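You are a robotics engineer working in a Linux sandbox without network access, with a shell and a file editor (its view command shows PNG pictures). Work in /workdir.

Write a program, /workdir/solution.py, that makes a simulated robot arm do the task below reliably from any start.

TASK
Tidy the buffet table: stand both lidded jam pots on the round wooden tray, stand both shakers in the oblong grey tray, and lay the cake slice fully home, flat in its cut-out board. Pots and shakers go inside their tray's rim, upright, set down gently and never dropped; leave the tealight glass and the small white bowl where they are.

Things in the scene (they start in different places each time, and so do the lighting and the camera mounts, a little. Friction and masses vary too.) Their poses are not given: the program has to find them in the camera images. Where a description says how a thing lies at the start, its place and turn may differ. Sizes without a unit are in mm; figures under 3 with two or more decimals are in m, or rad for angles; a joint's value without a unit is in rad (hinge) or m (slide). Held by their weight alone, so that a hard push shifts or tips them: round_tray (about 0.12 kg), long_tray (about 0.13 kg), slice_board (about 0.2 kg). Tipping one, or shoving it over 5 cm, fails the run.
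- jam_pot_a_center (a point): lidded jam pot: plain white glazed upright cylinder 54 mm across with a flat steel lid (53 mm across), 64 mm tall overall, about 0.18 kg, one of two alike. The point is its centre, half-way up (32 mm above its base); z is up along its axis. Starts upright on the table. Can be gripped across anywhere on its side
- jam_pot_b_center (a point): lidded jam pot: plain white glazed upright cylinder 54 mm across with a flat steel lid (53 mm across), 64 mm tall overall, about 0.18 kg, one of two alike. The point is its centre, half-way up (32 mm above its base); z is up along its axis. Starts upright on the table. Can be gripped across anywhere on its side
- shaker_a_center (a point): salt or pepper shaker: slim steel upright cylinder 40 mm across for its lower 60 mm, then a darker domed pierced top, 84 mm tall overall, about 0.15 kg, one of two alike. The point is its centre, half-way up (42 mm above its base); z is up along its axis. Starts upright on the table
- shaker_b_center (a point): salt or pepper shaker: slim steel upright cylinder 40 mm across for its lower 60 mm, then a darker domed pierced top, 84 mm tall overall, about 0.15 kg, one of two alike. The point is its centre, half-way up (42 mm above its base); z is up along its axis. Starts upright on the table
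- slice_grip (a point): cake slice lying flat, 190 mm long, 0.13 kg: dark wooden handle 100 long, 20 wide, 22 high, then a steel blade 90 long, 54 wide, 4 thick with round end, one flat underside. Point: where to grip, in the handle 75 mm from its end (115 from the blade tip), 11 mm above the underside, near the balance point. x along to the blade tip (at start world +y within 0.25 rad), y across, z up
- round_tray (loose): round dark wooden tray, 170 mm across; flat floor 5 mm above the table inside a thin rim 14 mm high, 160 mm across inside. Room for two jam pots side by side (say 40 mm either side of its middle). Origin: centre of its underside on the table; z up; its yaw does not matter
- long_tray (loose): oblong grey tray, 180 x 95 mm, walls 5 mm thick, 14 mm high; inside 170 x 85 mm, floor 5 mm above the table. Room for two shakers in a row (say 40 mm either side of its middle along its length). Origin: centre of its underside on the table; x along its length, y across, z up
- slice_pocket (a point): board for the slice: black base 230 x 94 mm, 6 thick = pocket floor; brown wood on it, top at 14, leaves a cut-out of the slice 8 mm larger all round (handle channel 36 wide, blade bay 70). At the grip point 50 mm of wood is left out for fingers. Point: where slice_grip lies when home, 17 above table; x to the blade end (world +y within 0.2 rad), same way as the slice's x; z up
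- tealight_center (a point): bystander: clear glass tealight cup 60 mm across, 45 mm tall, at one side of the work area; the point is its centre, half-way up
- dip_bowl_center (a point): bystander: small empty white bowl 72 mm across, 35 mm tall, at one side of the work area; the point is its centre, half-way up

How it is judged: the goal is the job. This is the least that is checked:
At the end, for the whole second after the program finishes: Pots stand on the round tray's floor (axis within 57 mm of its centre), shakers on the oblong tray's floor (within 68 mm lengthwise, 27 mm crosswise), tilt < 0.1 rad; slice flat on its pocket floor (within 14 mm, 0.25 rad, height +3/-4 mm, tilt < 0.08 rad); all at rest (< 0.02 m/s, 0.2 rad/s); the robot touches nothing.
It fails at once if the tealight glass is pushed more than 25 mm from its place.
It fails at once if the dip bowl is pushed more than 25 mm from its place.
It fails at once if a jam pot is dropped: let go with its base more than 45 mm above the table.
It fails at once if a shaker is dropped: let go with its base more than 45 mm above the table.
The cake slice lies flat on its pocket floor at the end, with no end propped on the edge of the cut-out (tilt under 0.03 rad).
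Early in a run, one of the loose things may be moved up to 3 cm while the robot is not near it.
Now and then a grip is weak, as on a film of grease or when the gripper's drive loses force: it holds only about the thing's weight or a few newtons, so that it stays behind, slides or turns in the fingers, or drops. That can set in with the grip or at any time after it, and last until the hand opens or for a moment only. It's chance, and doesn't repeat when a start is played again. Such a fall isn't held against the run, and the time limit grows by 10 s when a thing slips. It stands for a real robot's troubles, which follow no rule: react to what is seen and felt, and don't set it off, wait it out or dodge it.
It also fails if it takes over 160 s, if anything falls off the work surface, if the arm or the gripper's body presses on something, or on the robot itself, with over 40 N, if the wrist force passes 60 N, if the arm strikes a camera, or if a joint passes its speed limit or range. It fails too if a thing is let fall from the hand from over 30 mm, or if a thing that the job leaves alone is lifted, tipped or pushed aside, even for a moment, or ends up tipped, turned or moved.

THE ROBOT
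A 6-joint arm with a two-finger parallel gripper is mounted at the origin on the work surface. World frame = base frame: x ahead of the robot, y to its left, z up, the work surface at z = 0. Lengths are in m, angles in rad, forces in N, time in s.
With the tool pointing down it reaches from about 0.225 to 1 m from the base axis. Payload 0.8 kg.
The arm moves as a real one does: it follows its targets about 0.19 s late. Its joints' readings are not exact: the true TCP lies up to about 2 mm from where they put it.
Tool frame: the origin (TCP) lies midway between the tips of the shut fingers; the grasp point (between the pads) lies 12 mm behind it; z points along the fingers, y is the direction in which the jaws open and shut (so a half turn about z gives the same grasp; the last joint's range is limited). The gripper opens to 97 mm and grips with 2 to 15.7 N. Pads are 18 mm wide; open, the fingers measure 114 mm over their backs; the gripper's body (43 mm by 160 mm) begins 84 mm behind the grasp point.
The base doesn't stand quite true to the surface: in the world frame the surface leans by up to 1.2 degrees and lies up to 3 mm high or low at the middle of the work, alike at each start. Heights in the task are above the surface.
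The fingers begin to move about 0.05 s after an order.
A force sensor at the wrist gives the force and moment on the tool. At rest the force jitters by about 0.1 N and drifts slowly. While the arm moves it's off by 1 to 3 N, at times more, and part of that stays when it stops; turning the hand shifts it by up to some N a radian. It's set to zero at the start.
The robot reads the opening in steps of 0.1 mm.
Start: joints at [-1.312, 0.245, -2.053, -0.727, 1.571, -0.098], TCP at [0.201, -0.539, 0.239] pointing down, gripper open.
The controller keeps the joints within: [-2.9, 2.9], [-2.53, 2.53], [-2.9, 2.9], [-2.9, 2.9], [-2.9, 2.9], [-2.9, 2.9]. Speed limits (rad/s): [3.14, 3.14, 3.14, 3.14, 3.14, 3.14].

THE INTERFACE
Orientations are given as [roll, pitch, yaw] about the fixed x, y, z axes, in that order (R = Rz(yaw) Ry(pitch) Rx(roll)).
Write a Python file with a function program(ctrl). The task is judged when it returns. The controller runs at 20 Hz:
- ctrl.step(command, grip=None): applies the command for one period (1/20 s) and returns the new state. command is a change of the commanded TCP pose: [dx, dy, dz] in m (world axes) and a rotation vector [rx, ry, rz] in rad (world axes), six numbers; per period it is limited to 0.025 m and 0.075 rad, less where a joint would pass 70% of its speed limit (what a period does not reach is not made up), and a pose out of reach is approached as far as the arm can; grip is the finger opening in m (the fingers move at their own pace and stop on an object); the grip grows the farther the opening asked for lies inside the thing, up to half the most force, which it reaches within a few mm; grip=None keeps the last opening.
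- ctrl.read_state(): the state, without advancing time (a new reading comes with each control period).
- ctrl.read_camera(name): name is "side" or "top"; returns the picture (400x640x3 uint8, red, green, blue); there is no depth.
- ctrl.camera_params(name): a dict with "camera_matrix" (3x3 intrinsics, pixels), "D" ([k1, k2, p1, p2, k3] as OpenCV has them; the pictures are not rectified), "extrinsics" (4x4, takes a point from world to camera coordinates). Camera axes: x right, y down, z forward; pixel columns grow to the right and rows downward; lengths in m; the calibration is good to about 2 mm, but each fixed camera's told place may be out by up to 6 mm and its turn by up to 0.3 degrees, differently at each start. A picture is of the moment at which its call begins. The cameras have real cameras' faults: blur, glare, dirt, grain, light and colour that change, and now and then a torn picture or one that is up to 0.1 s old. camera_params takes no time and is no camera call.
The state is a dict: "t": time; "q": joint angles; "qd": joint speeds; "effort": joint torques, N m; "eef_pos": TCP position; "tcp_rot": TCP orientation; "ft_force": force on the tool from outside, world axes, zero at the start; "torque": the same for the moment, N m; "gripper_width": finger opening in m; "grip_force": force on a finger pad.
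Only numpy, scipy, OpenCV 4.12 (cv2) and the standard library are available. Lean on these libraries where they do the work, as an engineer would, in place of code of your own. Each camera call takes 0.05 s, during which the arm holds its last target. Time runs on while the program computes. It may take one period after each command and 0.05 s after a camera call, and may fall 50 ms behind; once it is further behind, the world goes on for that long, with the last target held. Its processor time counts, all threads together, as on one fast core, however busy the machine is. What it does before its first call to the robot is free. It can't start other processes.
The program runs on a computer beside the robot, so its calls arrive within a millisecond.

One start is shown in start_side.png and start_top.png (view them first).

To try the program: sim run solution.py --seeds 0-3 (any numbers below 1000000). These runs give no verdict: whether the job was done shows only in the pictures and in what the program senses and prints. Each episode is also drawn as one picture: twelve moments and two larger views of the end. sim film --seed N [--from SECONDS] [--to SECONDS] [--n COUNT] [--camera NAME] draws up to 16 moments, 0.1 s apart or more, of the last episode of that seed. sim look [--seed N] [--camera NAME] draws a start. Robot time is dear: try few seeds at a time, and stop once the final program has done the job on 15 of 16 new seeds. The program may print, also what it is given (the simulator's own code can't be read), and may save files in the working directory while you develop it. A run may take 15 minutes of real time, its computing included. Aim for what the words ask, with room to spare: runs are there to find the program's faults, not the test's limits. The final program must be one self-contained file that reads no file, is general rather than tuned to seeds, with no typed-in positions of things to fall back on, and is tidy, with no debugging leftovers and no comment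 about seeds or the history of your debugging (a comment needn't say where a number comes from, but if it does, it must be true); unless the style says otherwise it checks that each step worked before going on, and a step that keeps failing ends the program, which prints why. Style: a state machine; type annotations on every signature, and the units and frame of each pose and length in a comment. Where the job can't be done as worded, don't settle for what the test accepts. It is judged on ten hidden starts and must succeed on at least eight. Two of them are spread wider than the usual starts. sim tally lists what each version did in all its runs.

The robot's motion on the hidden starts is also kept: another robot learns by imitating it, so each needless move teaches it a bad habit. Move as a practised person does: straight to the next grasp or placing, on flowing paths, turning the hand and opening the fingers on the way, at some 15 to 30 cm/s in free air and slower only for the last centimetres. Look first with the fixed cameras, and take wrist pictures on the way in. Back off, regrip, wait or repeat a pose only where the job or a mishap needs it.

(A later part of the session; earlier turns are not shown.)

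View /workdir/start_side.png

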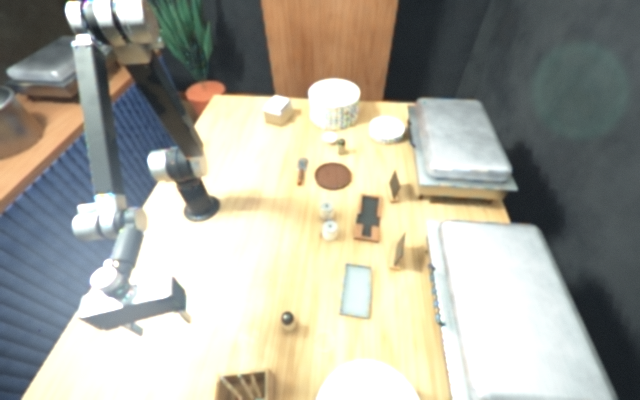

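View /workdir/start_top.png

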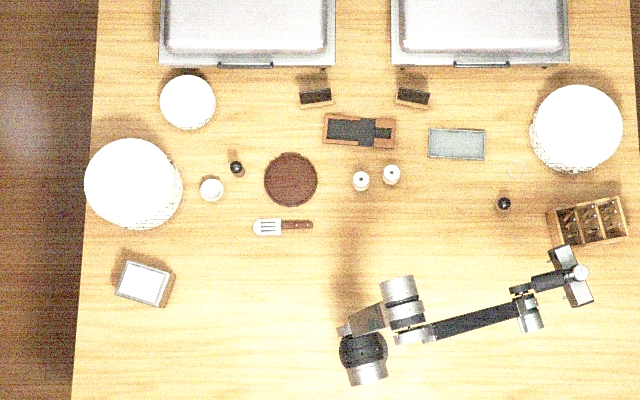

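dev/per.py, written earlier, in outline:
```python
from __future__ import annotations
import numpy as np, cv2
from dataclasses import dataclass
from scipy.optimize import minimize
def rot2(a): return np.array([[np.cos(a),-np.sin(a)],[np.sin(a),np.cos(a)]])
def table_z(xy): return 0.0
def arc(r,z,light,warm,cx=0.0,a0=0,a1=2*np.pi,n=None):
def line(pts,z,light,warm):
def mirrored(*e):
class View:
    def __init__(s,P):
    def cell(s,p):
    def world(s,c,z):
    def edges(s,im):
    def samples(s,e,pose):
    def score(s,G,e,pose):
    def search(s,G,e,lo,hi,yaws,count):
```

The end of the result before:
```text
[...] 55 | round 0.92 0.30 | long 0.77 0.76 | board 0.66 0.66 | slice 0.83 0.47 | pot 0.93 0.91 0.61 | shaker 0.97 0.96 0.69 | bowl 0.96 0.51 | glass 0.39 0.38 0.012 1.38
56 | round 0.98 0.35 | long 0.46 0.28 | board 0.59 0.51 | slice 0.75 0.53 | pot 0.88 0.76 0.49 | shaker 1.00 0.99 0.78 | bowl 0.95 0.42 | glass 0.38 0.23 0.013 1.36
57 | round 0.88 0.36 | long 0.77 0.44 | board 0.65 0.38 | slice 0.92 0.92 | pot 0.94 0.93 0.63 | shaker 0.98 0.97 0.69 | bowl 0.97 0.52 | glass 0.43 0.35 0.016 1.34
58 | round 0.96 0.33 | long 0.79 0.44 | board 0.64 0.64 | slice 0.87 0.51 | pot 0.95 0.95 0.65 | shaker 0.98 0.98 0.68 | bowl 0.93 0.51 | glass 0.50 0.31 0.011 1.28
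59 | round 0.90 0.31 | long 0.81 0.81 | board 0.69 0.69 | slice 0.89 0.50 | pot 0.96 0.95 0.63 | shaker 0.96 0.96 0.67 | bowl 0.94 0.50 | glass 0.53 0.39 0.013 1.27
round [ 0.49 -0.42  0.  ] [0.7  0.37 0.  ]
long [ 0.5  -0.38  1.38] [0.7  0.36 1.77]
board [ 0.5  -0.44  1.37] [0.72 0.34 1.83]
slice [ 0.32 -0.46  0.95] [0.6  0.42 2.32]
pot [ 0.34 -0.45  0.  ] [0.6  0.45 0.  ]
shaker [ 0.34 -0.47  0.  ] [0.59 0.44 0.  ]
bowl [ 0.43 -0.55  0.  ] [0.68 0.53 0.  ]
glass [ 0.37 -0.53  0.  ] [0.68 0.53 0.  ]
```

```bash
cd /workdir; cat > dev/exp1.py <<'E'
import numpy as np, pickle
from scipy.spatial.transform import Rotation as Ro
def program(ctrl):
    log=[];pics=[];s=ctrl.read_state()
    cmd=np.array(s['eef_pos']);R=Ro.from_euler('xyz',s['tcp_rot'])
    def step(p,Rn,g=None):
        nonlocal cmd,R,s
        s=ctrl.step(np.r_[p-cmd,(Rn*R.inv()).as_rotvec()],g);cmd=np.array(p);R=Rn;log.append(dict(s,cmd=cmd,cyaw=R.as_euler('xyz')[2]))
    def move(p,yaw,v=.25,g=None):
        p0=cmd.copy();R0=R;dr=(Ro.from_euler('xyz',[np.pi,0,yaw])*R0.inv()).as_rotvec()
        n=int(max(np.linalg.norm(p-p0)/v*1.5,np.linalg.norm(dr)*1.5,.3)/.05)+1
        for i in range(1,n+1):
            u=i/n;u=u*u*(3-2*u);step(p0+(p-p0)*u,Ro.from_rotvec(dr*u)*R0,g)
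    def wait(n):
        for _ in range(n):step(cmd,R)
    def pic():
        pics.append((ctrl.read_state(),ctrl.read_camera('top'),ctrl.read_camera('side')))
    pic()
    for x,y,yaw in [(.33,-.33,-1.57),(.68,-.42,-1.57),(.72,.12,0),(.68,.36,-.8),(.28,.36,0.5),(.36,0.0,-1.57)]:
        move(np.array([x,y,.15]),yaw,g=0.0)
        move(np.array([x,y,.025]),yaw);wait(6);f0=s['ft_force'][2]
        while s['ft_force'][2]-f0<3 and cmd[2]>-.025: step(cmd-[0,0,.0005],R)
        print(np.round(s['eef_pos'],4),np.round(cmd,4),np.round(s['q'],3),yaw,[round(l['ft_force'][2]-f0,1) for l in log[-6:]])
        move(np.array([x,y,.03]),yaw,g=.097);wait(8);pic()
        move(np.array([x,y,.15]),yaw)
    pickle.dump(dict(log=log,pics=pics,top_p=ctrl.camera_params('top'),side_p=ctrl.camera_params('side')),open('/workdir/data/exp1.pkl','wb'))
E
sim run dev/exp1.py --seeds 1
```

```text
seed 1: ran (48.75 s)
  peaks (forces smoothed over 0.04 s; joint_speed as a share of its limit): {'wrist_N': 23.76, 'joint_speed': 0.37}
  printed:
    [ 0.3302 -0.3304  0.0007] [ 0.33  -0.33  -0.002] [-0.906  0.701 -2.442 -1.574  1.569  0.664] -1.57 [np.float64(-0.2), np.float64(0.1), np.float64(0.0), np.float64(0.1), np.float64(0.0), np.float64(11.2)]
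    [ 0.6795 -0.4195  0.0019] [ 0.68 -0.42 -0.  ] [-0.623  0.941 -1.534 -0.903  1.569  0.946] -1.57 [np.float64(0.4), np.float64(0.4), np.float64(0.5), np.float64(0.2), np.float64(0.2), np.float64(4.1)]
    [ 0.7199  0.1199 -0.0014] [ 0.72   0.12  -0.004] [ 0.088  0.867 -1.748 -1.046  1.571  0.087] 0 [np.float64(-0.1), np.float64(-0.0), np.float64(0.1), np.float64(0.1), np.float64(-0.2), np.float64(5.5)]
    [ 0.68    0.3595 -0.0033] [ 0.68   0.36  -0.006] [ 0.414  0.914 -1.627 -0.971  1.568  1.214] -0.8 [np.float64(0.1), np.float64(-0.3), np.float64(0.1), np.float64(0.1), np.float64(-0.2), np.float64(8.1)]
    [ 0.2799  0.3598 -0.004 ] [ 0.28   0.36  -0.007] [ 0.786  0.717 -2.469 -1.619  1.57   0.285] 0.5 [np.float64(0.0), np.float64(-0.0), np.float64(0.2), np.float64(0.3), np.float64(0.6), np.float64(16.4)]
    [ 0.3601 -0.0005 -0.0012] [ 0.36   0.    -0.004] [-0.158  0.776 -2.704 -1.91   1.569  1.413] -1.57 [np.float64(0.0), np.float64(0.2), np.float64(0.1), np.float64(-0.2), np.float64(-0.1), np.float64(11.8)]
seed 1 drawn, picture: /workdir/pics/film_5_1.png
1 run
```

```bash
cd /workdir; cat > dev/a1.py <<'E'
import sys;sys.path.insert(0,'dev')
from per import *
import pickle
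d=pickle.load(open('data/exp1.pkl','rb'));L=d['log']
np.set_printoptions(precision=4,suppress=True,linewidth=160)
T=np.array([[.3302,-.3304,.0007],[.6795,-.4195,.0019],[.7199,.1199,-.0014],[.68,.3595,-.0033],[.2799,.3598,-.004],[.3601,0,-.0012]])
A=np.c_[np.ones(6),T[:,0]-.5,T[:,1]];c=np.linalg.lstsq(A,T[:,2],rcond=None)[0];print(c,A@c-T[:,2])
for l in L[:30]+L[52:70]+L[98:135]: print('%.2f'%l['t'],l['cmd'],l['eef_pos'],l['ft_force'].round(1),'%.4f'%l['gripper_width'],round(l['grip_force'],1))
cm=np.array([l['cmd'] for l in L]);e=np.array([l['eef_pos'] for l in L])
dc=np.diff(cm[:,:2],axis=0);de=np.diff(e[:,:2],axis=0)
X=np.stack([np.roll(dc,k,0).ravel() for k in range(10)],1);print(np.linalg.lstsq(X,de.ravel(),rcond=None)[0])
print('fz',np.array([l['ft_force'][2] for l in L])[::6].round(1))
V=View(d['top_p']);ims=[];sd=[]
for s,t,si in d['pics']:
    o=cv2.remap(t,V.map,None,cv2.INTER_CUBIC,borderMode=cv2.BORDER_REPLICATE);o=cv2.copyMakeBorder(o,100,100,100,100,0)
    c=V.cell(s['eef_pos']+[0,0,.265]).round().astype(int)+100
    x=cv2.resize(o[c[0]-70:c[0]+70,c[1]-70:c[1]+70],None,fx=3.4,fy=3.4)[::-1,::-1].copy();cv2.drawMarker(x,(238,238),(255,0,0));ims.append(x)
ims.append(ims[0]*0)
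cv2.imwrite('dev/a.png',np.vstack([np.hstack(ims[:4]),np.hstack(ims[4:])])[...,::-1])
cv2.imwrite('dev/b.png',np.vstack([np.hstack([d['pics'][i][1] for i in (2,4,6)]),np.hstack([(255*(d['pics'][i][2]/255.)**.6).astype(np.uint8) for i in (2,4,6)])])[...,::-1])
E
python3 dev/a1.py
```

View /workdir/dev/a.png

View /workdir/dev/b.png

View /workdir/pics/film_5_1.png

```text
[-0.0011  0.0018 -0.0066] [ 0.0001  0.0001 -0.0001  0.0001  0.0001 -0.0002]
0.15 [ 0.2011 -0.5377  0.2375] [ 0.2007 -0.5383  0.2377] [ 0.1 -0.   0. ] 0.0966 0.0
0.20 [ 0.2021 -0.5359  0.2367] [ 0.2007 -0.5383  0.2377] [-0.1 -0.1 -0.2] 0.0933 0.0
0.25 [ 0.2039 -0.5331  0.2356] [ 0.2007 -0.5383  0.2377] [-0.  -0.  -0.3] 0.0874 0.0
0.30 [ 0.2062 -0.5293  0.234 ] [ 0.2007 -0.5383  0.2378] [-0.5 -0.1 -0.1] 0.0805 0.0
0.35 [ 0.2092 -0.5246  0.232 ] [ 0.2015 -0.538   0.2377] [-0.3 -0.2  0.6] 0.0733 0.0
0.40 [ 0.2126 -0.519   0.2296] [ 0.2029 -0.5358  0.2367] [ 0.1 -0.4  0.6] 0.0660 0.0
0.45 [ 0.2165 -0.5127  0.227 ] [ 0.2049 -0.5323  0.2352] [-0.4 -0.2  0.5] 0.0585 0.0
0.50 [ 0.2209 -0.5057  0.224 ] [ 0.2076 -0.5277  0.2333] [-0.1  0.3  0.6] 0.0512 0.0
0.55 [ 0.2256 -0.4981  0.2208] [ 0.2109 -0.5224  0.2311] [0.1 0.5 0.7] 0.0439 0.0
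0.60 [ 0.2307 -0.49    0.2174] [ 0.2146 -0.5165  0.2287] [-0.1 -0.   0.1] 0.0364 0.0
0.65 [ 0.236  -0.4814  0.2138] [ 0.2188 -0.5101  0.226 ] [-0.   0.  -0.5] 0.0290 0.0
0.70 [ 0.2416 -0.4724  0.21  ] [ 0.2233 -0.503   0.2231] [ 0.  -0.1 -0.7] 0.0216 0.0
0.75 [ 0.2474 -0.4631  0.2061] [ 0.2281 -0.4954  0.2199] [ 0.1  0.4 -1.2] 0.0142 0.0
0.80 [ 0.2533 -0.4536  0.202 ] [ 0.2333 -0.4873  0.2165] [-0.3 -0.5  0.2] 0.0068 0.0
0.85 [ 0.2593 -0.4439  0.198 ] [ 0.2387 -0.4788  0.2128] [-0.6 -0.4 -0.1] 0.0024 0.0
0.90 [ 0.2653 -0.4341  0.1939] [ 0.2443 -0.4698  0.2091] [-0.2  0.1  0.1] 0.0008 0.0
0.95 [ 0.2714 -0.4244  0.1898] [ 0.2501 -0.4606  0.2052] [ 0.  -0.1 -0. ] 0.0004 0.0
1.00 [ 0.2774 -0.4147  0.1857] [ 0.256  -0.4512  0.2012] [-0.2 -0.5  0.9] 0.0004 0.0
1.05 [ 0.2833 -0.4052  0.1817] [ 0.262  -0.4417  0.1972] [-0.8 -0.4  0.7] 0.0004 0.0
1.10 [ 0.2891 -0.3959  0.1778] [ 0.2679 -0.4321  0.1932] [-1.  -0.2 -0.1] 0.0004 0.0
1.15 [ 0.2947 -0.3869  0.174 ] [ 0.2739 -0.4225  0.1893] [-1.  -0.4 -1. ] 0.0004 0.0
1.20 [ 0.3    -0.3783  0.1703] [ 0.2798 -0.4131  0.1858] [-0.3 -0.  -0.4] 0.0004 0.0
1.25 [ 0.3051 -0.3702  0.1669] [ 0.2857 -0.4039  0.1827] [-0.1 -0.2  0.1] 0.0004 0.0
1.30 [ 0.3098 -0.3625  0.1637] [ 0.2913 -0.3949  0.1799] [-0.6 -0.2  0.9] 0.0004 0.0
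1.35 [ 0.3141 -0.3555  0.1608] [ 0.2969 -0.3863  0.1774] [-0.3 -0.2  0.4] 0.0004 0.0
1.40 [ 0.3181 -0.3492  0.1581] [ 0.3021 -0.3782  0.1746] [ 0.2  0.1 -0. ] 0.0004 0.0
1.45 [ 0.3215 -0.3437  0.1558] [ 0.3069 -0.3703  0.1716] [ 0.6  0.6 -0.4] 0.0004 0.0
1.50 [ 0.3244 -0.3389  0.1538] [ 0.3114 -0.3631  0.1685] [-0.3 -0.2 -0.3] 0.0004 0.0
1.55 [ 0.3268 -0.3351  0.1522] [ 0.3155 -0.3564  0.1657] [-0.1  0.3  0.1] 0.0004 0.0
1.60 [ 0.3285 -0.3323  0.151 ] [ 0.3191 -0.3504  0.1632] [-0.7  0.7 -0.8] 0.0004 0.0
2.75 [ 0.33  -0.33   0.025] [ 0.3301 -0.3307  0.0277] [-0.2 -0.2 -0. ] 0.0004 0.0
2.80 [ 0.33  -0.33   0.025] [ 0.3301 -0.3309  0.0273] [-0.5 -0.1  0. ] 0.0004 0.0
2.85 [ 0.33   -0.33    0.0245] [ 0.3302 -0.331   0.0271] [-0.2  0.   0.2] 0.0004 0.0
2.90 [ 0.33  -0.33   0.024] [ 0.3302 -0.3311  0.0269] [-0.5 -0.  -0.2] 0.0004 0.0
2.95 [ 0.33   -0.33    0.0235] [ 0.3303 -0.3311  0.0267] [-0.6 -0.1 -0.1] 0.0004 0.0
3.00 [ 0.33  -0.33   0.023] [ 0.3303 -0.331   0.0262] [-0.9 -0.1  0.2] 0.0004 0.0
3.05 [ 0.33   -0.33    0.0225] [ 0.3304 -0.3308  0.0257] [-0.4 -0.2  0. ] 0.0004 0.0
3.10 [ 0.33  -0.33   0.022] [ 0.3304 -0.3307  0.0251] [-0.7  0.   0.2] 0.0004 0.0
3.15 [ 0.33   -0.33    0.0215] [ 0.3304 -0.3306  0.0245] [-0.2  0.   0.2] 0.0004 0.0
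3.20 [ 0.33  -0.33   0.021] [ 0.3303 -0.3305  0.0239] [-0.1  0.1 -0. ] 0.0004 0.0
3.25 [ 0.33   -0.33    0.0205] [ 0.3303 -0.3304  0.0233] [ 0.   0.1 -0.2] 0.0004 0.0
3.30 [ 0.33 -0.33  0.02] [ 0.3303 -0.3304  0.0227] [-0.7 -0.4  0.1] 0.0004 0.0
3.35 [ 0.33   -0.33    0.0195] [ 0.3302 -0.3303  0.0221] [-0.6 -0.6  0.2] 0.0004 0.0
3.40 [ 0.33  -0.33   0.019] [ 0.3302 -0.3303  0.0216] [-0.4 -0.1  0.5] 0.0004 0.0
3.45 [ 0.33   -0.33    0.0185] [ 0.3302 -0.3303  0.0211] [-0.6  0.3  0.2] 0.0004 0.0
3.50 [ 0.33  -0.33   0.018] [ 0.3301 -0.3302  0.0205] [-0.4  0.2 -0.1] 0.0004 0.0
3.55 [ 0.33   -0.33    0.0175] [ 0.3301 -0.3302  0.02  ] [-0.1  0.3 -0. ] 0.0004 0.0
3.60 [ 0.33  -0.33   0.017] [ 0.3301 -0.3302  0.0195] [-0.2  0.  -0.4] 0.0004 0.0
5.05 [ 0.33   -0.33    0.0025] [ 0.3299 -0.33    0.005 ] [-0.6 -0.2  0.2] 0.0004 0.0
5.10 [ 0.33  -0.33   0.002] [ 0.33   -0.3302  0.0045] [-0.4  0.2 -0.2] 0.0004 0.0
5.15 [ 0.33   -0.33    0.0015] [ 0.33   -0.3302  0.004 ] [-0.3 -0.1  0.5] 0.0004 0.0
5.20 [ 0.33  -0.33   0.001] [ 0.3301 -0.3303  0.0035] [-0.4  0.1  0.1] 0.0004 0.0
5.25 [ 0.33   -0.33    0.0005] [ 0.3301 -0.3303  0.003 ] [-0.6  0.  -0.1] 0.0004 0.0
5.30 [ 0.33 -0.33 -0.  ] [ 0.3301 -0.3303  0.0025] [-0.3 -0.2  0.2] 0.0004 0.0
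5.35 [ 0.33   -0.33   -0.0005] [ 0.3301 -0.3304  0.0021] [-0.4 -0.2  0. ] 0.0004 0.0
5.40 [ 0.33  -0.33  -0.001] [ 0.3301 -0.3304  0.0016] [-0.5 -0.3  0.1] 0.0004 0.0
5.45 [ 0.33   -0.33   -0.0015] [ 0.3302 -0.3304  0.0011] [-0.5 -0.3  0.1] 0.0004 0.0
5.50 [ 0.33  -0.33  -0.002] [ 0.3302 -0.3304  0.0007] [-4.5  4.7 11.3] 0.0004 5.6
5.55 [ 0.33   -0.33    0.0004] [ 0.3302 -0.3304  0.0007] [-9.3 10.7 21.6] 0.0004 10.7
5.60 [ 0.33   -0.33    0.0063] [ 0.331  -0.3306  0.0008] [ 0.3 -0.3  1.9] 0.0037 1.1
5.65 [ 0.33  -0.33   0.014] [ 0.331  -0.3308  0.0008] [ 0.3 -0.5  1.6] 0.0096 0.9
5.70 [ 0.33   -0.33    0.0217] [ 0.3303 -0.3301  0.0009] [-0.9 -0.5 -1. ] 0.0165 0.0
5.75 [ 0.33   -0.33    0.0276] [ 0.3297 -0.3294  0.0033] [-0.5  0.9 -1.2] 0.0237 0.0
5.80 [ 0.33 -0.33  0.03] [ 0.3302 -0.33    0.0087] [-0.2 -0.  -0.5] 0.0310 0.0
5.85 [ 0.33 -0.33  0.03] [ 0.3308 -0.3308  0.0149] [-0.4 -0.1  0. ] 0.0385 0.0
5.90 [ 0.33 -0.33  0.03] [ 0.3314 -0.3315  0.0204] [-0.6  0.3  0.2] 0.0458 0.0
5.95 [ 0.33 -0.33  0.03] [ 0.3317 -0.3321  0.0246] [-0.8  0.  -0. ] 0.0533 0.0
6.00 [ 0.33 -0.33  0.03] [ 0.332  -0.3325  0.0273] [-1.1 -0.7  0.5] 0.0606 0.0
6.05 [ 0.33 -0.33  0.03] [ 0.332  -0.3326  0.0289] [-0.2 -0.2  0.3] 0.0681 0.0
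6.10 [ 0.33 -0.33  0.03] [ 0.332  -0.3326  0.0298] [-0.5 -0.   0.3] 0.0754 0.0
6.15 [ 0.33 -0.33  0.03] [ 0.3318 -0.3323  0.0302] [-0.4 -0.1  0. ] 0.0829 0.0
6.20 [ 0.33 -0.33  0.03] [ 0.3313 -0.3317  0.0302] [-0.6  0.2  0.1] 0.0902 0.0
6.35 [ 0.33   -0.33    0.0315] [ 0.3306 -0.3308  0.0304] [-0.6 -0.3 -0.4] 0.0963 0.0
6.40 [ 0.33   -0.33    0.0358] [ 0.3304 -0.3306  0.0305] [-0.6 -0.1  0. ] 0.0964 0.0
6.45 [ 0.33   -0.33    0.0425] [ 0.3302 -0.3304  0.0311] [-0.4 -0.2 -0.5] 0.0966 0.0
6.50 [ 0.33  -0.33   0.051] [ 0.33   -0.3301  0.0328] [-0.2 -0.4 -0.7] 0.0966 0.0
6.55 [ 0.33   -0.33    0.0611] [ 0.3298 -0.3298  0.0363] [-0.3  0.4 -0.3] 0.0966 0.0
6.60 [ 0.33   -0.33    0.0722] [ 0.3296 -0.3296  0.0416] [-0.3 -0.  -0.9] 0.0966 0.0
6.65 [ 0.33  -0.33   0.084] [ 0.3294 -0.3293  0.0485] [-0.4 -0.5 -0.4] 0.0966 0.0
6.70 [ 0.33  -0.33   0.096] [ 0.3288 -0.3286  0.0568] [-1.3 -1.5  0. ] 0.0966 0.0
6.75 [ 0.33   -0.33    0.1078] [ 0.328  -0.3276  0.0661] [ 0.  -0.2  0. ] 0.0966 0.0
6.80 [ 0.33   -0.33    0.1189] [ 0.3272 -0.3265  0.0761] [-1.   0.5 -1.5] 0.0966 0.0
6.85 [ 0.33  -0.33   0.129] [ 0.327  -0.3262  0.0869] [-0.5  0.3 -0.7] 0.0966 0.0
6.90 [ 0.33   -0.33    0.1375] [ 0.3271 -0.3264  0.098 ] [-0.4 -0.3 -0.4] 0.0966 0.0
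6.95 [ 0.33   -0.33    0.1442] [ 0.3273 -0.3267  0.109 ] [-1.4  0.1  0.3] 0.0966 0.0
[-0.0403  0.1142  0.0817  0.2195  0.5127  0.1636 -0.003  -0.0802 -0.2182  0.2492]
fz [ 0.   0.5 -1.2  0.7  0.4 -0.2  0.3 -0.2 -0.7  0.2  0.2  0.2 -0.2 -0.1  0.3  0.2  0.1 -0.1 21.6  0.   0.  -0.3 -0.7  0.7  0.8  0.8 -0.6 -0.  -0.1 -0.4  0.2
  0.6  0.5  0.1  0.3  0.   0.1 -0.2 -0.   0.2  0.1  0.5  4.2 -0.3  0.2 -1.   0.1  0.4 -0.1  0.1  0.2 -0.3  0.2 -0.7 -0.6 -0.7 -0.2  0.6  0.5  0.6  0.1 -0.3
 -0.2  0.5 -0.1  0.  -0.1 -0.4  0.1  0.2  0.   5.7 -0.9  0.2 -0.3  1.   0.6  0.3  0.   0.7  0.7 -0.9  0.5 -0.2 -0.5  0.5 -0.2  0.1  0.4  0.1 -0.4  0.2  0.1
  0.1  0.2  8.4 -0.3  0.3 -0.9  0.4  0.6  0.3 -0.4  0.6  0.3 -0.3  0.6 -0.4  0.8  1.6 -0.3 -0.1  0.   0.3  0.2  0.1  0.1  0.1  0.5  0.1  0.   0.2  0.9 -0.3
  0.2 -0.   0.2  0.8 -0.5 -0.  -0.2 -0.2  0.9 -0.4  0.2  0.5  1.5  0.7 -0.   0.9 -0.1  0.1  0.2  0.1  0.3  0.3  0.3 -0.   0.1  0.5  0.2 25.2  0.6  0.5 -0.5
  0.9]
```

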